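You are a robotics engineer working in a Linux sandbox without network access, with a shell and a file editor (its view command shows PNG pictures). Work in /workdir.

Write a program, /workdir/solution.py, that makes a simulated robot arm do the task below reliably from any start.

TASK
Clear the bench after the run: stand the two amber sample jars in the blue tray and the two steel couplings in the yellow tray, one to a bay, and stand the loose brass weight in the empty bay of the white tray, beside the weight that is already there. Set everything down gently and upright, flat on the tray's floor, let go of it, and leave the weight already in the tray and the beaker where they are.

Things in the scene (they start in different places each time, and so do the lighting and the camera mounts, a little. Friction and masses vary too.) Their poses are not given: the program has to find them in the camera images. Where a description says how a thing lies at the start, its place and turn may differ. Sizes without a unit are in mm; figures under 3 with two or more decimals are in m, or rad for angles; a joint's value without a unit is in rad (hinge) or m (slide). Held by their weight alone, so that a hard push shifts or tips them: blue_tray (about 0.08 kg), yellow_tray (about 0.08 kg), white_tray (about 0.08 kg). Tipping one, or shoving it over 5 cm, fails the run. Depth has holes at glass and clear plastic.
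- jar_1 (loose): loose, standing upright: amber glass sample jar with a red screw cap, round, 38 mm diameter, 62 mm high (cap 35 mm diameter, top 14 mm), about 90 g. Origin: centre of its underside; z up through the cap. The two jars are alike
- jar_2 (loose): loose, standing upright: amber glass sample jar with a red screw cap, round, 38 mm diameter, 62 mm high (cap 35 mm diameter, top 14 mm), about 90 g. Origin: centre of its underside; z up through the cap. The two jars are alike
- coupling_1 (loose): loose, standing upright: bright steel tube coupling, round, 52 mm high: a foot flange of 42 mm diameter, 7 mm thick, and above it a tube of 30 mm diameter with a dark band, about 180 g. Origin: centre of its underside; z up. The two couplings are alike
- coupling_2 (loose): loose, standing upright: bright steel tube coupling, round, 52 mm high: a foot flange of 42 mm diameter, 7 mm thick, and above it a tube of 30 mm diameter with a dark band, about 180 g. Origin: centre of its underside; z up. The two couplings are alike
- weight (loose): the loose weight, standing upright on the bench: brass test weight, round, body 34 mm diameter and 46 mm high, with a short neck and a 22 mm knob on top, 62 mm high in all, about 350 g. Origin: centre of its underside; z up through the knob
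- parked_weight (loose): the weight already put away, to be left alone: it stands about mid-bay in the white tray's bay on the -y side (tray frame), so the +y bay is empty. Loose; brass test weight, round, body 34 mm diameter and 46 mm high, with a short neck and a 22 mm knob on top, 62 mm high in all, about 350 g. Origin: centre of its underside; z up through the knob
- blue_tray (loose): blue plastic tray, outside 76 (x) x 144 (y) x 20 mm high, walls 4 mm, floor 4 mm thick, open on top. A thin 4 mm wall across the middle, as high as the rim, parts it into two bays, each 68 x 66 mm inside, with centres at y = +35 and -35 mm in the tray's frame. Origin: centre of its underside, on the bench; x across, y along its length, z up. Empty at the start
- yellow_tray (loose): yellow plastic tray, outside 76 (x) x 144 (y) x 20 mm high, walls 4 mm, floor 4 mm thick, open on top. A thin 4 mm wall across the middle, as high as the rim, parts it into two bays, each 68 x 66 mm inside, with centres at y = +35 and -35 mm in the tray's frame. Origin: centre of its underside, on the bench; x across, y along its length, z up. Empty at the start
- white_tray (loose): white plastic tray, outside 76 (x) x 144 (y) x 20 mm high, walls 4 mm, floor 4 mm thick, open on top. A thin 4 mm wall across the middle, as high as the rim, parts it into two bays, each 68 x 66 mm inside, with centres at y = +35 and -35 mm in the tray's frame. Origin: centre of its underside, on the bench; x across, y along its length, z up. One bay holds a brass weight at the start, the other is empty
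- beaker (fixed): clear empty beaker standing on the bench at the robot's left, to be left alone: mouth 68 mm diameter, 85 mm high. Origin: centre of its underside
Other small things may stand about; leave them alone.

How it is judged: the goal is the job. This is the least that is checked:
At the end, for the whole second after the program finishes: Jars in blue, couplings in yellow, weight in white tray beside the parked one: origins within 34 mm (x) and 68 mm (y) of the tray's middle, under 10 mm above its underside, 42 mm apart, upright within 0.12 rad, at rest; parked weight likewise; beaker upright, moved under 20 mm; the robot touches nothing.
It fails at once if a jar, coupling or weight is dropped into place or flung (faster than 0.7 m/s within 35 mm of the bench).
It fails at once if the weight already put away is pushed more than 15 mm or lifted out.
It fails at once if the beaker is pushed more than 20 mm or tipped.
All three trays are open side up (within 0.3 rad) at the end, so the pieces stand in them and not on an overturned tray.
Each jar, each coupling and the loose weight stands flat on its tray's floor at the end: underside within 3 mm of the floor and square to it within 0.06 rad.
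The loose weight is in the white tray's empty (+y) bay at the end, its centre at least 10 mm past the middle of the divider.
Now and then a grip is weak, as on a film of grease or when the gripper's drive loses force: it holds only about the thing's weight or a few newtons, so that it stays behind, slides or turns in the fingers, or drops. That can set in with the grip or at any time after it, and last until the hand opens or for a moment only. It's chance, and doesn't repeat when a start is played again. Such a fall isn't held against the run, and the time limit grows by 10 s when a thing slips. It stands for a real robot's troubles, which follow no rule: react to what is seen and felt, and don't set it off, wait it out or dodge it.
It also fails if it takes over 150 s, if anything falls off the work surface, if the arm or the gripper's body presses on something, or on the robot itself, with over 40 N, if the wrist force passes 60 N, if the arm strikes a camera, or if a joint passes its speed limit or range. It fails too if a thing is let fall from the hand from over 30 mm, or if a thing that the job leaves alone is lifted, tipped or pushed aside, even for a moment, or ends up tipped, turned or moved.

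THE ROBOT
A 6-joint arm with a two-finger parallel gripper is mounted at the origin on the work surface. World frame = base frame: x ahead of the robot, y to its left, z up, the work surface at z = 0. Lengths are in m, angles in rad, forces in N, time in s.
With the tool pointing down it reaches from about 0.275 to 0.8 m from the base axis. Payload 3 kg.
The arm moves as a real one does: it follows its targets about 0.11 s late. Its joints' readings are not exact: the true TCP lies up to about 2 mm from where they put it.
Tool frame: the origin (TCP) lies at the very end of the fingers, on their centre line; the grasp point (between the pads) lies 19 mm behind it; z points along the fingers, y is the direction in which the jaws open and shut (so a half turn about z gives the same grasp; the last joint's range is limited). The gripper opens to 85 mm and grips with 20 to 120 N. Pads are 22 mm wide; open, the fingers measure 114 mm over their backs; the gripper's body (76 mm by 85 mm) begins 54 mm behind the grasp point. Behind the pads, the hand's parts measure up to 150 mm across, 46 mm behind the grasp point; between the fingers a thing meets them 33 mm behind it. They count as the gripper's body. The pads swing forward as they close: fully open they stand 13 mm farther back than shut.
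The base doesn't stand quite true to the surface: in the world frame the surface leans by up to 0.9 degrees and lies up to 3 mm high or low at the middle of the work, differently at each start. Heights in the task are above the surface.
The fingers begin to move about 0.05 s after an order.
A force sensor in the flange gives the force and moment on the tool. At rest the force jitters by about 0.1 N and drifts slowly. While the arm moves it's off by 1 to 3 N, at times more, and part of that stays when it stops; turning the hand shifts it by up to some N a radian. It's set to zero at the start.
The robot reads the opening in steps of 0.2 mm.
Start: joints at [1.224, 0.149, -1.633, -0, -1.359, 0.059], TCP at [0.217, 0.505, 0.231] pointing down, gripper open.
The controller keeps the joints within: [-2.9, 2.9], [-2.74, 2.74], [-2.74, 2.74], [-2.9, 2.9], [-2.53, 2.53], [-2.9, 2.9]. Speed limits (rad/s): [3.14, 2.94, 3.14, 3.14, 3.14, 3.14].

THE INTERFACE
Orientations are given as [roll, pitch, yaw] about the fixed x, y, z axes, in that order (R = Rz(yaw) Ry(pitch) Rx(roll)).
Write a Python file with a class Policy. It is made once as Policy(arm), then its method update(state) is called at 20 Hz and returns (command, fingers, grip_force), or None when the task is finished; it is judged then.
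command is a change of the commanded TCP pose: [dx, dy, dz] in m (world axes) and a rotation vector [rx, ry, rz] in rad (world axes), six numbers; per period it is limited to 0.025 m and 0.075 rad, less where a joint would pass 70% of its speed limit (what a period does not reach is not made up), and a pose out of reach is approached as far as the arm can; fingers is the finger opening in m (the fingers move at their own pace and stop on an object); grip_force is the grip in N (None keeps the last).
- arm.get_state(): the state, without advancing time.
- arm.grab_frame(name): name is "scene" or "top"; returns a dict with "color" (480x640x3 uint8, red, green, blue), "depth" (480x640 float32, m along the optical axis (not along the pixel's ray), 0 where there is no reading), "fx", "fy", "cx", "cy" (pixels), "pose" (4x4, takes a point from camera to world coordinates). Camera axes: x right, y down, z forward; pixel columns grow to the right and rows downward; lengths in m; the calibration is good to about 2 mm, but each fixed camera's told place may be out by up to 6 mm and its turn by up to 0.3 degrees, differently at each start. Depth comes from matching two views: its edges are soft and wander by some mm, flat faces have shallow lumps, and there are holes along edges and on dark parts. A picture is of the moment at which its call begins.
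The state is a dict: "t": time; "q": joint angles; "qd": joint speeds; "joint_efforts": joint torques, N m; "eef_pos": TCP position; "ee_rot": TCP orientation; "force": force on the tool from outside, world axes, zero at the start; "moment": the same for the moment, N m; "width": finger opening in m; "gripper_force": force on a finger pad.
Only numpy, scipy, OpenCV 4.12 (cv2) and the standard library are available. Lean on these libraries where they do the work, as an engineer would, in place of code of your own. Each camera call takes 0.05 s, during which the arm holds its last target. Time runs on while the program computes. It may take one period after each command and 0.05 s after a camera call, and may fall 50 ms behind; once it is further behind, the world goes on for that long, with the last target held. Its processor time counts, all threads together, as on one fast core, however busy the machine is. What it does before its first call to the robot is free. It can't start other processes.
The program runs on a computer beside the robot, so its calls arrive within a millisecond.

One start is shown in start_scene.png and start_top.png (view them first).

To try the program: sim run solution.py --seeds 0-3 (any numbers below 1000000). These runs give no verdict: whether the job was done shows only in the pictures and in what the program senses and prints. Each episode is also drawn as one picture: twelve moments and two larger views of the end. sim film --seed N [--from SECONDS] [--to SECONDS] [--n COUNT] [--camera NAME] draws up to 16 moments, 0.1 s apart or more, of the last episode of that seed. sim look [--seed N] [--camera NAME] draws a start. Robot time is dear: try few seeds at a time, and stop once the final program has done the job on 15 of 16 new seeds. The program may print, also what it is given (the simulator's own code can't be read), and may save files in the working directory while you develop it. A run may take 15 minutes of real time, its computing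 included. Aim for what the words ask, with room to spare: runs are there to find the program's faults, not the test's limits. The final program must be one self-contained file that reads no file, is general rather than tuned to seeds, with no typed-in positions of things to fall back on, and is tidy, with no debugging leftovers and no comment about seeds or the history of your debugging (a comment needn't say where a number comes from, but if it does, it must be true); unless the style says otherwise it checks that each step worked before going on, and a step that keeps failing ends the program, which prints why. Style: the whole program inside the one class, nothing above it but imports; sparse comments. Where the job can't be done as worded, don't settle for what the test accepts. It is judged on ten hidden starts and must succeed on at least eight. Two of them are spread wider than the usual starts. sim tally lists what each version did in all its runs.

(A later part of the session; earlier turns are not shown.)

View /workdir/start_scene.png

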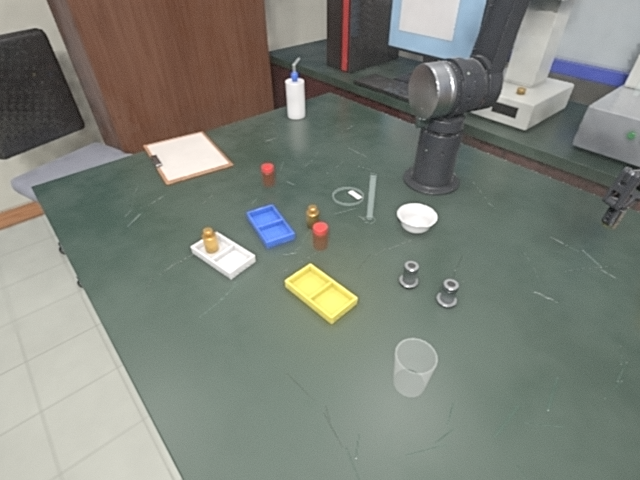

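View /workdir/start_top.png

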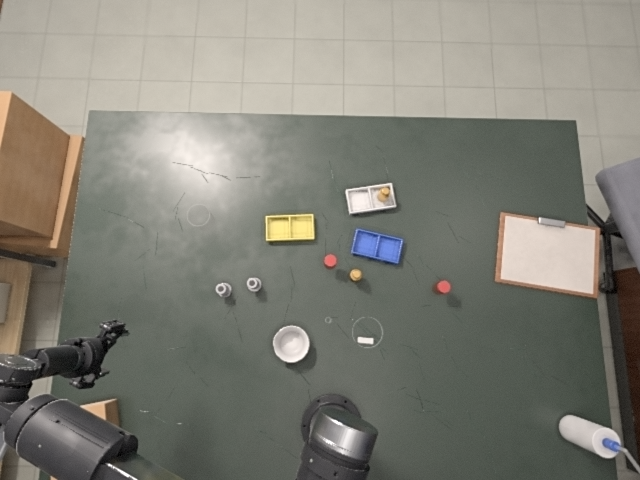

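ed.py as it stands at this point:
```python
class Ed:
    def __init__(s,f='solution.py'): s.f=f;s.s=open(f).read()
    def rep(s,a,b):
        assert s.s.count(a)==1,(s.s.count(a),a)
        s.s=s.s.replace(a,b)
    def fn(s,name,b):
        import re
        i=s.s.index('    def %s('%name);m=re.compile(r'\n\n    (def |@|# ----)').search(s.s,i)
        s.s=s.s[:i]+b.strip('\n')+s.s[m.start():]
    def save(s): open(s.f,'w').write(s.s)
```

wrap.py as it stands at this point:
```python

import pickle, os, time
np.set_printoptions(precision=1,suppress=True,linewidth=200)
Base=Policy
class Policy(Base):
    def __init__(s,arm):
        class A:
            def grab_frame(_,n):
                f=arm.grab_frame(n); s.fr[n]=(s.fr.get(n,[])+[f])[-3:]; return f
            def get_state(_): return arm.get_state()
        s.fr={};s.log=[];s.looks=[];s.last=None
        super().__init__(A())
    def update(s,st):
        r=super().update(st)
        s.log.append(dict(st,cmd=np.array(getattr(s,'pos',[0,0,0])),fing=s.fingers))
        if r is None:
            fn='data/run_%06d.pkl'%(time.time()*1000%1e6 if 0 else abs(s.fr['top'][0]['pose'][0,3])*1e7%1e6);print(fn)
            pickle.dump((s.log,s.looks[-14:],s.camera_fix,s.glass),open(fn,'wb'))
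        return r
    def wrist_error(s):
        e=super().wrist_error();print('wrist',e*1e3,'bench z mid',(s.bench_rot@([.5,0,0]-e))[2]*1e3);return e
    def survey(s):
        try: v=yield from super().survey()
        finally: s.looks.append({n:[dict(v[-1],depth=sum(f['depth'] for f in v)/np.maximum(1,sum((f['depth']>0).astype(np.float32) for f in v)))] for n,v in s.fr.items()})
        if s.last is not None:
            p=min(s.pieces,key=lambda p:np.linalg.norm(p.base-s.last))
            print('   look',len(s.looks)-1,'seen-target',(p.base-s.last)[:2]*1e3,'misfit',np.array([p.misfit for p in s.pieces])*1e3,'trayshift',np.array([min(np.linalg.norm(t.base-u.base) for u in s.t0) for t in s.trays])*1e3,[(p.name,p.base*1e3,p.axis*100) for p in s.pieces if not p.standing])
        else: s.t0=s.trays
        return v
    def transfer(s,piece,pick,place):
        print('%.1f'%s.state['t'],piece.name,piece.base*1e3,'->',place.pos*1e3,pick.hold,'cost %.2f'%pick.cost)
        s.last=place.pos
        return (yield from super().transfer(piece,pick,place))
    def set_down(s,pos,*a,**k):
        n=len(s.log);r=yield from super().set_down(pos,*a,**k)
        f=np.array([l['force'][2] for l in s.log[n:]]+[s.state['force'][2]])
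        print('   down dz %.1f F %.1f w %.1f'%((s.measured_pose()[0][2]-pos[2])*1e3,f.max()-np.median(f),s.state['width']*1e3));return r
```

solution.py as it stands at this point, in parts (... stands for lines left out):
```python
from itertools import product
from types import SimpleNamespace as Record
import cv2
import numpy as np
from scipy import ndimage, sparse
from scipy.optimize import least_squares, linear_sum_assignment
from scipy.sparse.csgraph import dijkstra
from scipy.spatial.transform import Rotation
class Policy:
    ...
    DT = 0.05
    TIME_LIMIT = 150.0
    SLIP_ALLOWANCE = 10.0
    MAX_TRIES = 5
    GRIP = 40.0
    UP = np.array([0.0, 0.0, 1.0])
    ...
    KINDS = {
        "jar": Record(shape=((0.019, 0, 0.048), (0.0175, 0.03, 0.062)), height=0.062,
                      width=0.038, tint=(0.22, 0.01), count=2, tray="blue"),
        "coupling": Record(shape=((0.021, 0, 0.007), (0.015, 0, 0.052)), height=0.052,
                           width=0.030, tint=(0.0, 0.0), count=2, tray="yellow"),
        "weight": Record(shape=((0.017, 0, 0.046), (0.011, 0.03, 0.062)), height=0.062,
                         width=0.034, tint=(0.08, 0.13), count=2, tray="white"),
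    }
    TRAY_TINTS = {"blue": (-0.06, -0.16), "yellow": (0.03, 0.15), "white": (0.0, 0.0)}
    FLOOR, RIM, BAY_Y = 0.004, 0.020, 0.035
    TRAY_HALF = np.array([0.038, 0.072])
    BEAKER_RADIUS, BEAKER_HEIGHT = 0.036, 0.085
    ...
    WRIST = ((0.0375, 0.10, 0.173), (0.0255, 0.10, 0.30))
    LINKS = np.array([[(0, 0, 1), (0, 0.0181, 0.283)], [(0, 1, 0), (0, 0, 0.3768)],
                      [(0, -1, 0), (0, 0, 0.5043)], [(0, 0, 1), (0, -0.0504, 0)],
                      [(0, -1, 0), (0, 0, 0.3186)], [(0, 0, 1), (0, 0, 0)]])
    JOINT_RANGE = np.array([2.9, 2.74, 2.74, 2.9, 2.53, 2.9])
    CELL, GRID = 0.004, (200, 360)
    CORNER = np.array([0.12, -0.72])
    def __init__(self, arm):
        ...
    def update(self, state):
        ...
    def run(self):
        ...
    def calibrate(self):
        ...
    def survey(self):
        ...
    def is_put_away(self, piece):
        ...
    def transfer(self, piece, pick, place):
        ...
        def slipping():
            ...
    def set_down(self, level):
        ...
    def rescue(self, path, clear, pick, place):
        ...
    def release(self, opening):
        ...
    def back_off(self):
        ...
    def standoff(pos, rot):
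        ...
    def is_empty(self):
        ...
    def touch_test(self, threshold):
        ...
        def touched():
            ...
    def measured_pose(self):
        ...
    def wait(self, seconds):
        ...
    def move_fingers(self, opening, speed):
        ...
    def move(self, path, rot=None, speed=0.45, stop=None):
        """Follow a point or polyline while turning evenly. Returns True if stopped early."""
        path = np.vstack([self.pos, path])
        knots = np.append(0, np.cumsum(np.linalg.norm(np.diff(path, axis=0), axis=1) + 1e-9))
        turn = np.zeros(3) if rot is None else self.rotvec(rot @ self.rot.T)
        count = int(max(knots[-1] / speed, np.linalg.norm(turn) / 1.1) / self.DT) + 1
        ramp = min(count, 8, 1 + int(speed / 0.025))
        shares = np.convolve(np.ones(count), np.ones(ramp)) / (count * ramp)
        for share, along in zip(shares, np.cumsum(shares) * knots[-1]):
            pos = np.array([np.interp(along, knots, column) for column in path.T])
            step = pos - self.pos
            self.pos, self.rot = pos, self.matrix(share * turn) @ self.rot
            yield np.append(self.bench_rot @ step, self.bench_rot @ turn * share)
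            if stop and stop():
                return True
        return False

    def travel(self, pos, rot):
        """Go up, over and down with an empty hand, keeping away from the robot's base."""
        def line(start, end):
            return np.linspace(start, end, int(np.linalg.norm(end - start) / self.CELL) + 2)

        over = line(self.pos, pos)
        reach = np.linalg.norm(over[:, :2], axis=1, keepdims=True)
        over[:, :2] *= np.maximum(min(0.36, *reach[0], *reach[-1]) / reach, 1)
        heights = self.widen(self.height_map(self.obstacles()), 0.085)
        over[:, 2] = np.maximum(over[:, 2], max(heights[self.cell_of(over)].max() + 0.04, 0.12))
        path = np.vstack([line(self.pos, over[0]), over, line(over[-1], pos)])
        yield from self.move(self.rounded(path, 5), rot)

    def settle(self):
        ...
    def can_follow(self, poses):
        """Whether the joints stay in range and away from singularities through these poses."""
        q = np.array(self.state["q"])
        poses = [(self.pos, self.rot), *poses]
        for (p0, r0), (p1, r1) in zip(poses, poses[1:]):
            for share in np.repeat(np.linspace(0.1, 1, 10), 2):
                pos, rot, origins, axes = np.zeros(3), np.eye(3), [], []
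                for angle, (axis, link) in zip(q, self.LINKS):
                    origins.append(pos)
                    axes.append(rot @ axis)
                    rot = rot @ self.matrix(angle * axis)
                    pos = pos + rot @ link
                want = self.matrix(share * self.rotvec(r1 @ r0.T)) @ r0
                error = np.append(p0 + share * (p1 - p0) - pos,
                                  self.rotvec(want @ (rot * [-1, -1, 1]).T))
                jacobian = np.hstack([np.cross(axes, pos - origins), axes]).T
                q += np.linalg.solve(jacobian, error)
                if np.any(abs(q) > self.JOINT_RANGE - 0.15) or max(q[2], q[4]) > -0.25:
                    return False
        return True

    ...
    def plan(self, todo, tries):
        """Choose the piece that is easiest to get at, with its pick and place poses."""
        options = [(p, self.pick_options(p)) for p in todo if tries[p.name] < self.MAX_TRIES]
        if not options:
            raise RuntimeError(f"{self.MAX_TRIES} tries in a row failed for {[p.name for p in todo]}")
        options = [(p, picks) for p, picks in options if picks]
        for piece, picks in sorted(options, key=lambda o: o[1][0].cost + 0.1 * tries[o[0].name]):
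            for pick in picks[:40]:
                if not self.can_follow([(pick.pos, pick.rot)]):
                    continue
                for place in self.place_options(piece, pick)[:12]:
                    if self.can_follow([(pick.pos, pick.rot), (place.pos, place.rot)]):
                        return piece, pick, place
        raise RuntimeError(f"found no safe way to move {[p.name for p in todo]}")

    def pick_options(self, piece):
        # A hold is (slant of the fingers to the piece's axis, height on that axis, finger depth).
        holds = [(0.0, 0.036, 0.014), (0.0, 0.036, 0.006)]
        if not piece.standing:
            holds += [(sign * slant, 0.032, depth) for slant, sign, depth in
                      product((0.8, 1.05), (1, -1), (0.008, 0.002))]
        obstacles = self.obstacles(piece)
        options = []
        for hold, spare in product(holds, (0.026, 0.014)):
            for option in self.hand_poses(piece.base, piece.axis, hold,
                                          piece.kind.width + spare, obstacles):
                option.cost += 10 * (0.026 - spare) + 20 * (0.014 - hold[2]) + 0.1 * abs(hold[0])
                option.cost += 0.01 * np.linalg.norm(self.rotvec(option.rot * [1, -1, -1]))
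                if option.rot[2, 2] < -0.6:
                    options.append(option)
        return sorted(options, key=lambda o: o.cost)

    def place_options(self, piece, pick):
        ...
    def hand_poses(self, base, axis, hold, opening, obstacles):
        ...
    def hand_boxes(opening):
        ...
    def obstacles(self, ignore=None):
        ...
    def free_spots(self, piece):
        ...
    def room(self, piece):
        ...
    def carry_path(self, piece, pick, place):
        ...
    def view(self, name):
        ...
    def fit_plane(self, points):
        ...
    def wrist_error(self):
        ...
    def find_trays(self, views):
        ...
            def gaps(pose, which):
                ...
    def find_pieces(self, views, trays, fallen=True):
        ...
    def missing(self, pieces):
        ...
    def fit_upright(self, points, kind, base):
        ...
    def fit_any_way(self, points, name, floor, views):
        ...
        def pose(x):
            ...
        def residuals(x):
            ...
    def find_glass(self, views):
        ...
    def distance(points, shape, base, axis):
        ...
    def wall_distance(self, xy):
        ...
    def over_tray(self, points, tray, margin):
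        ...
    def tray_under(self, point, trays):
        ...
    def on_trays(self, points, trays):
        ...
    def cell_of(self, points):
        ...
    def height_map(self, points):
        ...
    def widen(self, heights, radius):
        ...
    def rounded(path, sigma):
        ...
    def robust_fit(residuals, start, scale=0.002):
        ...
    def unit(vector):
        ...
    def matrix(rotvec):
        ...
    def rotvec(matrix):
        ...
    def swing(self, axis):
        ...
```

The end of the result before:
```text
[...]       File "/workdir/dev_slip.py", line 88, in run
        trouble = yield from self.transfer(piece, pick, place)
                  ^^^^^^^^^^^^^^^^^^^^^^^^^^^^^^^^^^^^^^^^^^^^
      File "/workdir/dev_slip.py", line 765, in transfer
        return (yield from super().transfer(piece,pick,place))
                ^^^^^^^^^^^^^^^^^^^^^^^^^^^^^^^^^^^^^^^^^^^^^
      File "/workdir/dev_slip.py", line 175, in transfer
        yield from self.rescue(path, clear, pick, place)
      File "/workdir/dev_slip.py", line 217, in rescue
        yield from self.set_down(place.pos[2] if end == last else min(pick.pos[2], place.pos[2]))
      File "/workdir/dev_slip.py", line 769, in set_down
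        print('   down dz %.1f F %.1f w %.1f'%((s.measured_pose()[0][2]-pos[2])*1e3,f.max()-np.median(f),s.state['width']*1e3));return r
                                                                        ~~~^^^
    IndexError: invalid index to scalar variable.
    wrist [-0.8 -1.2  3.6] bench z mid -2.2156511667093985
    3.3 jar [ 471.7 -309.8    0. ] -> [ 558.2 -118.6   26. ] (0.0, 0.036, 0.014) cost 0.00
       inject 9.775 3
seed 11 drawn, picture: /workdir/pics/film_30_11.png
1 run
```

```bash
cd /workdir; python3 - <<'E'
from ed import Ed
e=Ed()
e.rep("""        yield from self.move(self.rounded(path, 5), rot)
""","""        if self.rot[2, 2] > -0.99:
            yield from self.move(self.pos, self.plumb(self.rot))
        yield from self.move(self.rounded(path, 5), self.plumb(rot))
        yield from self.move(pos, rot)
""")
e.rep("""        count = int(max(knots[-1] / speed, np.linalg.norm(turn) / 1.1) / self.DT) + 1
""","""        rate = 1.1 if self.rot[2, 2] < -0.99 and np.hypot(*turn[:2]) < 0.1 else 0.65
        count = int(max(knots[-1] / speed, np.linalg.norm(turn) / rate) / self.DT) + 1
""")
e.rep("max(q[2], q[4]) > -0.25","q[2] > -0.25 or q[4] > -0.35")
e.rep("""                if not self.can_follow([(pick.pos, pick.rot)]):
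                    continue
""","""                there = [(self.standoff(pick.pos, pick.rot), self.plumb(pick.rot)),
                         (self.standoff(pick.pos, pick.rot), pick.rot), (pick.pos, pick.rot)]
                if not self.can_follow(there):
                    continue
""")
e.rep("""                    if self.can_follow([(pick.pos, pick.rot), (place.pos, place.rot)]):
""","""                    back = [(place.pos, place.rot), (self.standoff(place.pos, place.rot), place.rot),
                            (self.standoff(place.pos, place.rot), self.plumb(place.rot)), self.home]
                    if self.can_follow(there + back):
""")
e.rep("np.repeat(np.linspace(0.1, 1, 10), 2)","np.append(np.linspace(0.125, 1, 8), 1)")
e.rep("product((0.8, 1.05), (1, -1)","product((0.8, 1.1), (1, -1)")
e.s+='''
    def plumb(self, rot):
        """The nearest hand orientation that points straight down."""
        return self.swing(-rot[:, 2]).T @ rot
'''
e.save()
e=Ed('wrap.py');e.rep("-pos[2])*1e3","-pos)*1e3");e.save()
E
cat solution.py wrap.py tip.py > dev_tip.py; sim run dev_tip.py --seeds 8-9 &
cat solution.py wrap.py slip.py > dev_slip.py; wait; sim run dev_slip.py --seeds 11
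```

```text
seed 8: ran (140.68 s, 9.68 s of it while the program computed)
  peaks (forces smoothed over 0.04 s; joint_speed as a share of its limit): {'wrist_N': 20.66, 'joint_speed': 0.54}
  printed:
    wrist [ 3.   0.8 -2. ] bench z mid -0.019407808163489
       look 1 seen-target [420.7 -55.5] misfit [1.1 1.5 1.5 1.7 1.3 1.3] trayshift [0.2 0.3 0.3] [('jar', array([343.1, 293.5,  18.1]), array([ 31.5, -94.9,  -0. ])), ('coupling', array([ 407.3, -374.4,   21.3]), array([-11.7, -98.4, -13.3]))]
    25.9 coupling [479.9 194.1   0. ] -> [590.1 276.4  26. ] (0.0, 0.036, 0.014) cost 0.00
       down dz -0.0 F 6.5 w 29.2
       look 2 seen-target [-1.4  1. ] misfit [1.2 1.5 1.7 2.  0.9 1.2] trayshift [0.2 0.1 0.4] [('jar', array([344.7, 293. ,  19.2]), array([ 28.7, -95.7,  -3.4])), ('coupling', array([ 407.5, -374.6,   21.2]), array([-12.4, -98.3, -13.2]))]
    40.9 jar [420.3 -54.6   0. ] -> [ 534.1 -300.3   26. ] (0.0, 0.036, 0.014) cost 0.02
       down dz -0.6 F 7.8 w 36.3
       look 3 seen-target [0.8 0.5] misfit [1.  1.6 1.6 2.  1.2 1.3] trayshift [0.1 0.1 0.2] [('jar', array([343.1, 293.6,  18.4]), array([ 31.8, -94.8,  -1.8])), ('coupling', array([ 410.3, -374.4,   22. ]), array([-19.1, -97. , -14.9]))]
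    58.1 weight [477.2  -1.2   0. ] -> [664.6   3.9  26. ] (0.0, 0.036, 0.014) cost 0.00
       down dz -0.2 F 4.9 w 32.5
       look 4 seen-target [ 0.3 -2.6] misfit [0.9 1.5 1.8 2.1 0.9 1.5] trayshift [0.1 0.2 0.5] [('jar', array([343.6, 293.2,  17.6]), array([ 30.4, -95.3,  -0. ])), ('coupling', array([ 408.7, -374.2,   20.9]), array([-17. , -97.7, -13.2]))]
    74.1 jar [343.6 293.2  17.6] -> [346.  286.6  26.4] (0.8, 0.032, 0.008) cost 0.22
       down dz -1.2 F 2.9 w 37.0
       look 5 seen-target [-1.4  7.1] misfit [1.  1.2 1.5 1.9 2.  1.4] trayshift [0.5 0.3 0.2] [('coupling', array([ 408. , -374.7,   21.6]), array([-13.3, -98.1, -13.9]))]
    97.1 jar [344.6 293.7   0. ] -> [ 523.2 -231.5   26. ] (0.0, 0.036, 0.014) cost 0.00
       down dz -1.2 F 7.5 w 36.5
       look 6 seen-target [-0.9  0.4] misfit [1.1 1.5 1.6 2.2 2.3 1.1] trayshift [0.  0.4 0.5] [('coupling', array([ 409.6, -374.5,   21.3]), array([-16.2, -97.9, -12.6]))]
    115.4 coupling [ 409.6 -374.5   21.3] -> [ 409.  -381.7   26.4] (-0.8, 0.032, 0.008) cost 0.22
       down dz -1.4 F 4.2 w 29.0
       look 7 seen-target [2. 5.] misfit [1.  1.6 1.8 1.9 2.  2.4] trayshift [0.1 0.8 0.2] []
    Stopped at 139.3 s: no time left for ['coupling']
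    data/run_042643.pkl
seed 9: ran (138.69 s, 9.59 s of it while the program computed)
  peaks (forces smoothed over 0.04 s; joint_speed as a share of its limit): {'wrist_N': 21.39, 'joint_speed': 0.47}
  printed:
    wrist [-3.6  5.  -4.3] bench z mid 0.10088379715581428
       look 1 seen-target [366. 217.] misfit [1.5 1.7 1.7 1.8 1.2 1.3] trayshift [0.1 0.6 0.6] [('coupling', array([393.3, 307.5,  21.2]), array([ 31.5, -94. , -13.3])), ('jar', array([ 479.7, -252.3,   22.6]), array([-96.8, -22.8, -10.7]))]
    26.2 coupling [ 431.8 -101.8    0. ] -> [683.1 102.6  26. ] (0.0, 0.036, 0.014) cost 0.00
       down dz -0.9 F 5.5 w 29.2
       look 2 seen-target [-0.5  0. ] misfit [1.2 1.7 1.7 1.9 1.1 1.2] trayshift [0.2 0.2 0.5] [('coupling', array([393.2, 306.5,  20.8]), array([ 32.1, -93.6, -14.2])), ('jar', array([ 479. , -255.5,   19.6]), array([-98.5, -16.9,  -4.5]))]
    43.4 weight [573.9 -82.    0. ] -> [ 671.7 -161.8   26. ] (0.0, 0.036, 0.014) cost 0.00
       down dz 0.0 F 6.0 w 32.4
       look 3 seen-target [-1.1 -1.8] misfit [1.2 1.5 1.6 1.7 1.2 1.4] trayshift [0.1 0.4 0.4] [('coupling', array([392.9, 306.6,  20.9]), array([ 32.6, -93.6, -13.5])), ('jar', array([ 478.3, -255.5,   19.5]), array([-98.5, -16.6,  -3.9]))]
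    59.4 jar [365.9 218.    0. ] -> [612.9 269.1  26. ] (0.0, 0.036, 0.014) cost 0.02
       down dz -0.6 F 5.1 w 36.5
       look 4 seen-target [-1.  -0.3] misfit [1.1 1.2 2.  2.  1.1 1.2] trayshift [0.4 0.2 0.3] [('coupling', array([392.9, 307. ,  20.7]), array([ 31.7, -93.9, -13.2])), ('jar', array([ 479. , -254.3,   20.8]), array([-98.1, -18.2,  -6.9]))]
    74.8 jar [ 479.  -254.3   20.8] -> [ 474.3 -257.    26.4] (-0.8, 0.032, 0.008) cost 0.21
       down dz -6.1 F 3.5 w 36.8
       look 5 seen-target [5.9 2.9] misfit [1.1 1.1 1.9 1.9 2.  1.1] trayshift [0.4 0.2 0.3] [('coupling', array([393.2, 307. ,  20.7]), array([ 31.3, -94. , -13.5]))]
    97.3 jar [ 480.2 -254.1    0. ] -> [622.7 199.5  26. ] (0.0, 0.036, 0.014) cost 0.00
       down dz -1.0 F 5.4 w 36.6
       look 6 seen-target [-0.4  1.6] misfit [1.1 1.1 1.5 1.6 1.8 1. ] trayshift [0.2 0.3 0.3] [('coupling', array([393.5, 307.6,  20.8]), array([ 30.3, -94.4, -13.2]))]
    116.1 coupling [393.5 307.6  20.8] -> [394.4 301.3  28.4] (1.1, 0.032, 0.008) cost 0.24
       down dz -1.8 F 5.8 w 28.8
       look 7 seen-target [-1.3  5.4] misfit [1.1 1.2 1.3 1.4 1.7 2.1] trayshift [0.2 0.2 0.3] []
    Stopped at 137.4 s: no time left for ['coupling']
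    data/run_884935.pkl
seed 8 drawn, picture: /workdir/pics/film_32_8.png
seed 9 drawn, picture: /workdir/pics/film_32_9.png
2 run
seed 11: ran (145.67 s, 6.52 s of it while the program computed)
  peaks (forces smoothed over 0.04 s; joint_speed as a share of its limit): {'wrist_N': 22.41, 'joint_speed': 0.39}
  printed:
    wrist [-1.  -1.   3.6] bench z mid -2.1214636572576424
    3.4 coupling [472.8 -93.3   0. ] -> [649.3 332.   26. ] (0.0, 0.036, 0.014) cost 0.00
       inject 9.6833 3
       down dz 53.8 F 0.4 w 0.0
    11.5 s: the coupling slipped in the fingers; looking again.
       look 1 seen-target [-119.5 -132.8] misfit [1.2 1.3 1.5 1.7 1.7 1.8] trayshift [0.3 0.7 0.5] []
    13.6 jar [ 471.2 -309.4    0. ] -> [ 557.9 -118.9   26. ] (0.0, 0.036, 0.014) cost 0.00
       down dz 0.4 F 8.6 w 36.5
       look 2 seen-target [-1.6 -0.5] misfit [1.1 1.6 1.6 1.7 1.8 1.8] trayshift [0.2 0.5 0.4] []
    29.4 weight [548.6  43.    0. ] -> [698.2 -33.5  26. ] (0.0, 0.036, 0.014) cost 0.02
       inject 34.9083 400
       down dz 6.4 F 13.9 w 32.4
    38.8 s: the weight slipped in the fingers; looking again.
       look 3 seen-target [ -1.5 -75.5] misfit [1.4 1.4 1.5 1.7 1.7 1.7] trayshift [0.3 0.8 0.3] []
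    41.6 jar [509.2 128.1   0. ] -> [ 541.5 -185.9   26. ] (0.0, 0.036, 0.014) cost 0.03
    47.4 s: the jar was not gripped properly (38 mm, 12 N); looking again.
       look 4 seen-target [15.2 66.4] misfit [1.3 1.3 1.6 1.7 1.7 1.8] trayshift [0.3 0.5 0.3] []
    49.4 coupling [431.6  45.9   0. ] -> [649.2 332.   26. ] (0.0, 0.036, 0.014) cost 0.01
       inject 55.95 400
       down dz 52.5 F 0.3 w 3.9
    57.6 s: the coupling slipped in the fingers; looking again.
       look 5 seen-target [-119.5 -132.5] misfit [1.4 1.6 1.8 1.8 1.9 1.4] trayshift [0.2 0.4 0.3] [('coupling', array([415.9, 234.9,  21. ]), array([-69.8,  70.4, -13.2]))]
    60.6 weight [547.5  41.9   0. ] -> [698.  -33.6  26. ] (0.0, 0.036, 0.014) cost 0.02
       down dz 0.3 F 6.1 w 32.5
       look 6 seen-target [-1.1 -0.6] misfit [1.5 1.5 1.6 1.6 1.8 1.3] trayshift [0.1 0.2 0.7] [('coupling', array([414. , 234.4,  20.8]), array([-66.8,  73.3, -13.2]))]
    76.8 jar [506.9 127.6   0. ] -> [ 541.7 -186.5   26. ] (0.0, 0.036, 0.014) cost 0.02
       down dz -0.1 F 8.4 w 36.5
       look 7 seen-target [-0.9  2.8] misfit [1.3 1.5 1.7 1.9 1.9 1.7] trayshift [0.3 0.8 0.2] [('coupling', array([416.1, 235.6,  21.1]), array([-72.2,  67.9, -13.2]))]
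    93.5 coupling [529.7 199.5   0. ] -> [649. 332.  26.] (0.0, 0.036, 0.014) cost 0.00
       down dz 0.4 F 4.8 w 29.2
       look 8 seen-target [-1.9  0.3] misfit [1.4 1.5 1.6 1.7 1.9 1.4] trayshift [0.2 1.  0.9] [('coupling', array([413.9, 234.7,  21.1]), array([-68.1,  72. , -13.3]))]
    108.0 coupling [413.9 234.7  21.1] -> [407.4 241.5  28.4] (-1.1, 0.032, 0.008) cost 0.31
       down dz 2.3 F 5.2 w 28.8
       look 9 seen-target [ 1.6 -5.6] misfit [1.3 1.4 1.4 1.4 1.5 1.6] trayshift [0.2 0.8 0.8] []
    130.5 coupling [409.  235.8   0. ] -> [635.8 263.3  26. ] (0.0, 0.036, 0.014) cost 0.00
       down dz 0.6 F 5.6 w 29.2
       look 10 seen-target [-2.3  2.6] misfit [1.3 1.4 1.6 1.7 1.7 1.9] trayshift [1.1 0.4 0.9] []
    Done at 144.3 s: every piece stands in its bay.
    data/run_662036.pkl
seed 11 drawn, picture: /workdir/pics/film_33_11.png
1 run
```

```bash
cd /workdir; python3 - <<'E'
import pickle,numpy as np
np.set_printoptions(precision=1,suppress=True,linewidth=200)
def show(f,a,b,k=1):
    log=pickle.load(open('data/run_%s.pkl'%f,'rb'))[0]
    for l in log[::k]:
        if a<l['t']<b: print(round(l['t'],2),l['eef_pos']*1e3,l['force'],round(l['width']*1e3,1),round(l['gripper_force'],1),round(l['fing']*1e3,1))
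    print()
show('662036',45.8,47);show('662036',55.85,57);show('884935',88.5,92,3)
E
sim film --seed 9 --from 78 --to 94 --n 12
```

```text
45.83 [510.4 129.5  19.8] [-2.7 -0.6 19.8] 36.6 38.5 0.0
45.88 [510.3 129.5  19.8] [-2.5 -0.8 20.3] 36.6 38.6 0.0
45.93 [510.4 129.5  19.8] [-2.4 -0.6 20.3] 36.6 38.6 0.0
45.98 [510.2 129.5  19.6] [-0.  -0.9 -1.6] 36.5 41.4 0.0
46.03 [510.2 129.5  19.6] [ 0.4 -0.4 -1.2] 37.2 20.8 0.0
46.08 [510.2 129.5  19.6] [ 0.5 -0.5 -1.1] 37.6 12.4 41.3
46.13 [510.2 129.5  19.6] [ 0.2 -0.3 -0.3] 37.6 11.9 45.1
46.18 [510.2 129.5  19.6] [ 0.5 -0.4 -0.2] 41.1 0.0 48.9
46.23 [510.2 129.5  19.6] [ 0.5 -0.5 -0.1] 44.8 0.0 52.7
46.28 [510.2 129.5  19.6] [ 0.5 -0.5  0. ] 48.7 0.0 56.4
46.33 [510.2 129.5  19.6] [ 0.5 -0.5  0. ] 52.5 0.0 60.2
46.38 [510.2 129.5  19.6] [ 0.9 -0.8 -0.2] 56.2 0.0 64.0
46.43 [510.2 129.5  19.6] [ 0.8 -0.3 -0.2] 59.9 0.0 64.0
46.48 [510.2 129.5  19.6] [ 0.7 -0.4 -0. ] 63.8 0.0 64.0
46.53 [510.2 129.5  19.6] [ 0.7 -0.7 -0. ] 64.0 0.0 64.0
46.58 [510.2 129.5  19.6] [ 0.9 -0.6  0.1] 64.0 0.0 64.0
46.63 [510.2 129.5  19.6] [ 0.9 -0.4  0. ] 64.0 0.0 64.0
46.68 [510.2 129.5  19.6] [ 0.9 -0.5  0.1] 64.0 0.0 64.0
46.73 [510.2 129.5  19.6] [ 0.9 -0.6 -0.1] 64.0 0.0 64.0
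46.78 [510.2 129.5  19.6] [ 0.7 -0.8  0.3] 64.0 0.0 64.0
46.83 [510.2 129.5  19.6] [ 0.9 -0.9 -0. ] 64.0 0.0 64.0
46.88 [509.9 129.4  20. ] [ 1.3 -0.2 -1. ] 64.0 0.0 64.0
46.93 [508.4 128.9  22.1] [ 0.6  0.2 -0.3] 64.0 0.0 64.0
46.98 [506.7 128.3  26.2] [ 0.4 -1.4 -0.8] 64.0 0.0 64.0

55.9 [434.5 165.9  74.1] [-1.  -0.  -1.4] 29.2 39.5 0.0
55.95 [434.7 173.8  74. ] [-1.3 -0.6 -1.6] 29.2 39.5 0.0
56.0 [435.1 181.8  74. ] [-1.7 -0.7 -0.3] 29.2 39.5 0.0
56.05 [436.1 189.8  73.8] [-1.3  0.1  0.8] 32.0 0.0 0.0
56.1 [437.8 197.4  73.5] [-0.3  0.1  0.8] 32.2 0.0 0.0
56.15 [439.4 202.8  72.9] [-0.4  0.8  0.4] 32.2 0.0 0.0
56.2 [439.9 205.3  72.1] [-0.6 -0.1 -0. ] 32.2 0.0 0.0
56.25 [439.6 205.9  71.4] [-1.  -0.1  0.6] 32.2 0.0 0.0
56.3 [439.4 205.9  71.2] [-0.5  0.2  0.2] 26.2 0.0 0.0
56.35 [439.3 205.8  71.2] [-0.6  0.2  0.1] 19.0 0.0 0.0
56.4 [439.3 205.9  71.2] [-0.6  0.1  0.1] 11.3 0.0 0.0
56.45 [439.3 205.8  71. ] [-0.7 -0.1  0.4] 3.9 0.0 7.6
56.5 [438.9 205.6  70.1] [-1.4  0.2  0.6] 0.2 0.0 11.3
56.55 [439.1 205.7  68.9] [-1.  -0.2 -0.1] 6.1 0.0 14.9
56.6 [439.7 206.1  68.1] [-0.9  0.3  1.2] 11.0 0.0 18.6
56.65 [440.1 206.3  67.7] [-0.6  0.2  1.3] 14.7 0.0 22.3
56.7 [440.2 206.4  67.6] [-1.  -0.1  1.8] 18.4 0.0 26.0
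56.75 [440.4 206.4  67.6] [-1.2 -0.2  1.6] 22.1 0.0 29.6
56.8 [440.5 206.5  67.6] [-0.8 -0.4  1.9] 25.7 0.0 33.3
56.85 [440.5 206.5  67.5] [-0.7 -0.4  1.6] 29.4 0.0 37.0
56.9 [440.2 206.3  67.1] [-1.1 -0.7  1.1] 33.1 0.0 40.7
56.95 [439.7 206.1  66.7] [-1.3 -0.1  0.9] 36.8 0.0 44.3

88.62 [ 478.5 -261.7   31.7] [-1.4 -1.4 -0.6] 36.8 29.3 0.0
88.77 [ 478.4 -261.7   31. ] [-1.4 -1.5 -1.1] 36.8 29.3 0.0
88.92 [ 478.4 -261.7   30.3] [-1.3 -1.2 -0.8] 36.8 29.3 0.0
89.07 [ 478.4 -261.5   29.4] [-0.9 -2.  -1.4] 36.8 29.3 0.0
89.22 [ 478.4 -261.3   28.6] [-1.5 -2.  -1.3] 36.8 29.3 0.0
89.37 [ 478.4 -261.3   27.9] [-1.4 -2.  -0.2] 36.8 29.4 0.0
89.52 [ 478.2 -261.3   27.5] [-1.  -1.7 -0.1] 36.8 29.3 0.0
89.67 [ 478.5 -261.4   26.6] [-0.6 -1.5  1.9] 36.8 29.6 0.0
89.82 [ 478.4 -261.3   26.1] [-0.7 -1.2  2. ] 36.8 29.9 0.0
89.97 [ 478.5 -261.4   25. ] [-0.5 -1.5  2.5] 36.8 30.4 0.0
90.12 [ 478.4 -261.4   24.3] [-0.5 -1.2  2.1] 36.8 29.4 0.0
90.27 [ 478.3 -261.4   23.5] [-0.5 -1.1  2.2] 36.8 29.3 0.0
90.42 [ 478.2 -261.4   22.7] [-0.7 -0.9  2.4] 36.8 29.3 0.0
90.57 [ 478.2 -261.4   22. ] [-0.1 -1.2  2. ] 36.8 29.3 44.5
90.72 [ 478.2 -261.4   21.4] [-1.  -1.5 -0.2] 48.2 0.0 56.0
90.87 [ 478.2 -261.4   21.4] [-1.4 -1.5 -0.5] 56.0 0.0 56.0
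91.02 [ 478.7 -261.5   21.6] [-1.3 -1.6 -0.7] 56.0 0.0 56.0
91.17 [ 480.6 -262.1   22.4] [-2.4 -1.5 -1.3] 56.0 0.0 56.0
91.32 [ 486.9 -263.    30.3] [-2.2 -2.  -1.1] 56.0 0.0 56.0
91.47 [ 500.9 -261.6   44.3] [-2.1 -1.8 -1.2] 56.0 0.0 56.0
91.62 [ 516.4 -258.6   59. ] [-2.3 -1.3 -0.4] 56.0 0.0 56.0
91.77 [ 531.7 -255.9   73.9] [-1.2 -1.5 -1.1] 56.0 0.0 56.0
91.92 [ 545.9 -253.3   87.6] [-2.  -1.5 -0.4] 56.0 0.0 56.0

picture: /workdir/pics/part_0_9.png
```

View /workdir/pics/part_0_9.png

```bash
cd /workdir; sed -n 45,330p solution.py
```

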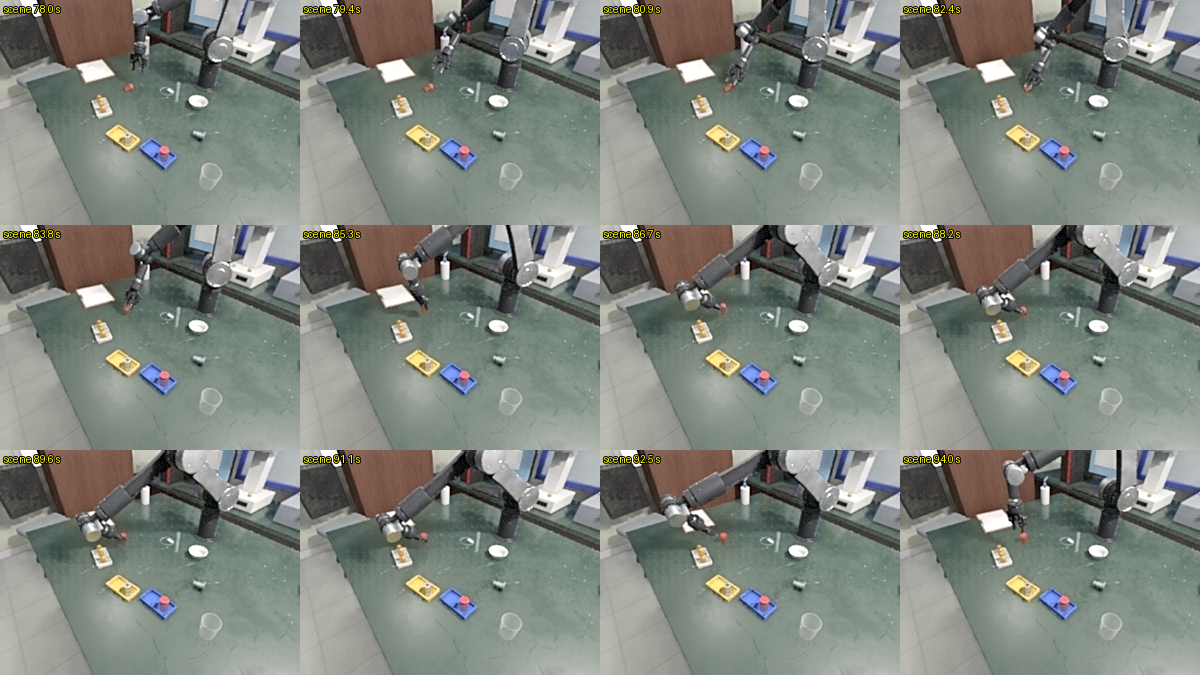

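```text

    CELL, GRID = 0.004, (200, 360)
    CORNER = np.array([0.12, -0.72])

    def __init__(self, arm):
        self.arm = arm
        self.cells = self.CORNER + self.CELL * np.moveaxis(np.indices(self.GRID), 0, -1)
        self.reach = np.linalg.norm(self.cells, axis=2)
        self.bench_rot, self.bench_pos = np.eye(3), np.zeros(3)
        self.camera_fix = {"top": np.eye(4), "scene": np.eye(4)}
        self.glass = np.zeros(self.GRID)
        self.fingers = 0.085
        self.deadline = self.TIME_LIMIT
        self.steps = self.run()

    def update(self, state):
        self.state = state
        try:
            command = next(self.steps, None)
        except RuntimeError as reason:
            print(f"Stopped at {state['t']:.1f} s: {reason}")
            return None
        return None if command is None else (command, self.fingers, self.GRIP)

    # ---- The job ----

    def run(self):
        yield from self.calibrate()
        tries = dict.fromkeys(self.KINDS, 0)
        fewest = {name: kind.count for name, kind in self.KINDS.items()}
        while True:
            todo = [p for p in self.pieces if not self.is_put_away(p)]
            if not todo:
                print(f"Done at {self.state['t']:.1f} s: every piece stands in its bay.")
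                return
            if self.state["t"] > self.deadline - 13:
                raise RuntimeError(f"no time left for {[p.name for p in todo]}")
            for name in self.KINDS:
                left = sum(p.name == name for p in todo)
                if left < fewest[name]:
                    fewest[name], tries[name] = left, 0
            piece, pick, place = self.plan(todo, tries)
            tries[piece.name] += 1
            trouble = yield from self.transfer(piece, pick, place)
            if trouble:
                print(f"{self.state['t']:.1f} s: the {piece.name} {trouble}; looking again.")
            yield from self.travel(*self.home)
            yield from self.survey()

    def calibrate(self):
        """Level both cameras on the bench, match them to each other, then to the wrist."""
        views = {name: self.view(name) for name in self.camera_fix}
        normals = []
        for name, view in views.items():
            normal, height = self.fit_plane(view.xyz[view.solid][::7])
            self.camera_fix[name][:3, :3] = self.swing(normal).T
            self.camera_fix[name][2, 3] = -height
            normals.append(normal)
        self.bench_rot = self.swing(self.unit(sum(normals)))
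        self.pos, self.rot = self.measured_pose()

        top, scene = self.view("top"), self.view("scene")
        shifts = [self.fit_upright(scene.points, p.kind, p.base)[0] - p.base
                  for p in self.find_pieces([top], self.find_trays([top]), fallen=False)]
        if len(shifts) < 3:
            raise RuntimeError("too few pieces are seen to match the two cameras")
        self.camera_fix["top"][:3, 3] += np.median(shifts, axis=0)
        views = yield from self.survey()
        self.glass = self.find_glass(views)
        self.parked = next((p.base for p in self.pieces
                            if p.name == "weight" and self.tray_under(p.base, self.trays)), None)
        if self.parked is None:
            raise RuntimeError("cannot find the weight that is already put away")

        home_pos, home_rot = self.pos, self.rot
        middle = np.mean([t.base for t in self.trays + self.pieces], axis=0)
        yield from self.travel(middle + 0.12 * self.UP, home_rot)
        yield from self.settle()
        error = self.wrist_error()
        self.bench_pos = -self.bench_rot @ error
        self.pos = self.pos + error
        self.home = (home_pos + error, home_rot)

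    def survey(self):
        for _ in range(4):
            views = [self.view("top"), self.view("scene")]
            self.points = np.vstack([v.points for v in views])
            self.trays = self.find_trays(views)
            self.pieces = self.find_pieces(views, self.trays)
            missing = ["tray"] * (len(self.TRAY_TINTS) - len(self.trays))
            missing += self.missing(self.pieces)
            yield from self.wait(0.5 if missing else self.DT)
            if not missing:
                return views
        raise RuntimeError(f"cannot find {missing}")

    def is_put_away(self, piece):
        if piece.name == "weight" and np.linalg.norm(piece.base - self.parked) < 0.02:
            return True
        tray = self.tray_under(piece.base, self.trays)
        return piece.standing and tray is not None and tray.name == piece.kind.tray

    def transfer(self, piece, pick, place):
        """Move one piece. Returns what went wrong, or None."""
        path = self.carry_path(piece, pick, place)
        clear = self.room(piece)[self.cell_of(path)] > 0.055
        self.fingers = pick.opening
        yield from self.travel(self.standoff(pick.pos, pick.rot), pick.rot)
        yield from self.settle()
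        touched = self.touch_test(6.0)
        for short, speed in ((0.006, 0.06), (0.0, 0.02)):
            if (yield from self.move(pick.pos - short * pick.rot[:, 2], speed=speed, stop=touched)):
                yield from self.back_off()
                return "could not be reached without touching something"

        yield from self.move_fingers(piece.kind.width - 0.004, 0.06)
        self.fingers = 0.0
        yield from self.wait(0.3)
        grip_error = self.measured_pose()[0][2] - pick.pos[2]
        held, force = self.state["width"], self.state["gripper_force"]
        if abs(held - piece.kind.width) > 0.006 or force < self.GRIP / 3:
            yield from self.release(pick.opening)
            return f"was not gripped properly ({held * 1000:.0f} mm, {force:.0f} N)"

        def slipping():
            return abs(self.state["width"] - held) > 0.002 or self.state["gripper_force"] < self.GRIP / 3

        if ((yield from self.move(path[0], speed=0.07, stop=slipping))
                or (yield from self.move(path, place.rot, speed=0.16, stop=slipping))):
            self.deadline += self.SLIP_ALLOWANCE
            yield from self.rescue(path, clear, pick, place)
            return "slipped in the fingers"
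        yield from self.set_down(place.pos[2] + grip_error)
        lost = self.is_empty()
        self.deadline += self.SLIP_ALLOWANCE * lost
        yield from self.release(place.opening)
        return "left the fingers on the way down" if lost else None

    def set_down(self, level):
        """Lower the TCP to about this level, until the piece is felt to land.

        A piece that has slid lands early; such a touch counts once it is felt twice at one height.
        """
        x, y, z = self.pos
        if self.state["width"] > 0.026:
            yield from self.move((x, y, min(z, level + 0.034)), speed=0.06, stop=self.is_empty)
        legs, previous = [], np.inf
        while not self.is_empty():
            yield from self.wait(0.25)
            touched = self.touch_test(3.0)
            for z, speed in legs + [(level + 0.004, 0.016), (level - 0.007, 0.005)]:
                if z < self.pos[2] and (yield from self.move(
                        (x, y, z), speed=speed, stop=lambda: touched() or self.is_empty())):
                    break
            else:
                return
            felt = self.measured_pose()[0][2]
            yield from self.move((x, y, felt))
            if felt < level + 0.003 or previous - felt < 0.0015:
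                return
            legs, previous = [(felt - 0.003, 0.005)], felt

    def rescue(self, path, clear, pick, place):
        """If a slipping piece is still held, stand it at the nearest clear point of its path."""
        yield from self.wait(0.25)
        if not self.is_empty():
            here, last = np.linalg.norm((path - self.pos)[:, :2], axis=1).argmin(), len(path) - 1
            end = min([0, last, *np.flatnonzero(clear)], key=lambda i: abs(i - here))
            if np.linalg.norm((path[end] - self.pos)[:2]) > 0.003:
                way = path[np.linspace(here, end, abs(end - here) + 1).round().astype(int)]
                yield from self.move(way + 0.012 * self.UP, {0: pick.rot, last: place.rot}.get(end),
                                     speed=0.08, stop=self.is_empty)
            yield from self.set_down(place.pos[2] if end == last else min(pick.pos[2], place.pos[2]))
        yield from self.release(place.opening)

    def release(self, opening):
        yield from self.move_fingers(opening, 0.08)
        yield from self.wait(0.25)
        if self.state["width"] < opening - 0.005:
            yield from self.wait(0.5)
            if self.state["gripper_force"] > 10:
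                raise RuntimeError("the fingers do not open")
        yield from self.back_off()

    def back_off(self):
        yield from self.move(self.standoff(self.pos, self.rot), speed=0.15)

    @staticmethod
    def standoff(pos, rot):
        """The point back along the fingers at which their tips clear the pieces and the beaker."""
        return pos + rot[:, 2] * max(0.095 - pos[2], 0.01) / rot[2, 2]

    def is_empty(self):
        return self.state["width"] < 0.008

    def touch_test(self, threshold):
        """A test for a sudden rise of the upward force, which ignores the sensor's drift."""
        history = [self.state["force"][2]]

        def touched():
            history.append(self.state["force"][2])
            return history[-1] - np.median(history[-13:-1]) > threshold
        return touched

    # ---- Motion ----

    def measured_pose(self):
        rot = Rotation.from_euler("xyz", self.state["ee_rot"]).as_matrix()
        return self.bench_rot.T @ (self.state["eef_pos"] - self.bench_pos), self.bench_rot.T @ rot

    def wait(self, seconds):
        for _ in range(round(seconds / self.DT)):
            yield np.zeros(6)

    def move_fingers(self, opening, speed):
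        start = self.state["width"]
        count = int(abs(opening - start) / speed / self.DT) + 1
        for width in np.linspace(start, opening, count + 1)[1:]:
            self.fingers = float(width)
            yield np.zeros(6)

    def move(self, path, rot=None, speed=0.45, stop=None):
        """Follow a point or polyline while turning evenly. Returns True if stopped early."""
        path = np.vstack([self.pos, path])
        knots = np.append(0, np.cumsum(np.linalg.norm(np.diff(path, axis=0), axis=1) + 1e-9))
        turn = np.zeros(3) if rot is None else self.rotvec(rot @ self.rot.T)
        rate = 1.1 if self.rot[2, 2] < -0.99 and np.hypot(*turn[:2]) < 0.1 else 0.65
        count = int(max(knots[-1] / speed, np.linalg.norm(turn) / rate) / self.DT) + 1
        ramp = min(count, 8, 1 + int(speed / 0.025))
        shares = np.convolve(np.ones(count), np.ones(ramp)) / (count * ramp)
        for share, along in zip(shares, np.cumsum(shares) * knots[-1]):
            pos = np.array([np.interp(along, knots, column) for column in path.T])
            step = pos - self.pos
            self.pos, self.rot = pos, self.matrix(share * turn) @ self.rot
            yield np.append(self.bench_rot @ step, self.bench_rot @ turn * share)
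            if stop and stop():
                return True
        return False

    def travel(self, pos, rot):
        """Go up, over and down with an empty hand, keeping away from the robot's base."""
        def line(start, end):
            return np.linspace(start, end, int(np.linalg.norm(end - start) / self.CELL) + 2)

        over = line(self.pos, pos)
        reach = np.linalg.norm(over[:, :2], axis=1, keepdims=True)
        over[:, :2] *= np.maximum(min(0.36, *reach[0], *reach[-1]) / reach, 1)
        heights = self.widen(self.height_map(self.obstacles()), 0.085)
        over[:, 2] = np.maximum(over[:, 2], max(heights[self.cell_of(over)].max() + 0.04, 0.12))
        path = np.vstack([line(self.pos, over[0]), over, line(over[-1], pos)])
        if self.rot[2, 2] > -0.99:
            yield from self.move(self.pos, self.plumb(self.rot))
        yield from self.move(self.rounded(path, 5), self.plumb(rot))
        yield from self.move(pos, rot)

    def settle(self):
        """Let the arm creep onto its target, and make up for motion that the controller dropped."""
        goal_pos, goal_rot = self.pos, self.rot
        for _ in range(3):
            for tolerance in (0, 0, 0.002, 0.002, 0.002, 0.002, 0.003, 0.003, 0.004, 0.004):
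                yield from self.wait(0.1)
                pos, rot = self.measured_pose()
                if (np.linalg.norm(pos - goal_pos) < tolerance
                        and np.linalg.norm(self.rotvec(rot @ goal_rot.T)) < 0.02):
                    return
            self.pos, self.rot = pos, rot
            yield from self.move(goal_pos, goal_rot, speed=0.1)
        raise RuntimeError("the arm does not reach its target")

    def can_follow(self, poses):
        """Whether the joints stay in range and away from singularities through these poses."""
        q = np.array(self.state["q"])
        poses = [(self.pos, self.rot), *poses]
        for (p0, r0), (p1, r1) in zip(poses, poses[1:]):
            for share in np.append(np.linspace(0.125, 1, 8), 1):
                pos, rot, origins, axes = np.zeros(3), np.eye(3), [], []
                for angle, (axis, link) in zip(q, self.LINKS):
                    origins.append(pos)
                    axes.append(rot @ axis)
                    rot = rot @ self.matrix(angle * axis)
                    pos = pos + rot @ link
                want = self.matrix(share * self.rotvec(r1 @ r0.T)) @ r0
                error = np.append(p0 + share * (p1 - p0) - pos,
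                                  self.rotvec(want @ (rot * [-1, -1, 1]).T))
                jacobian = np.hstack([np.cross(axes, pos - origins), axes]).T
                q += np.linalg.solve(jacobian, error)
```

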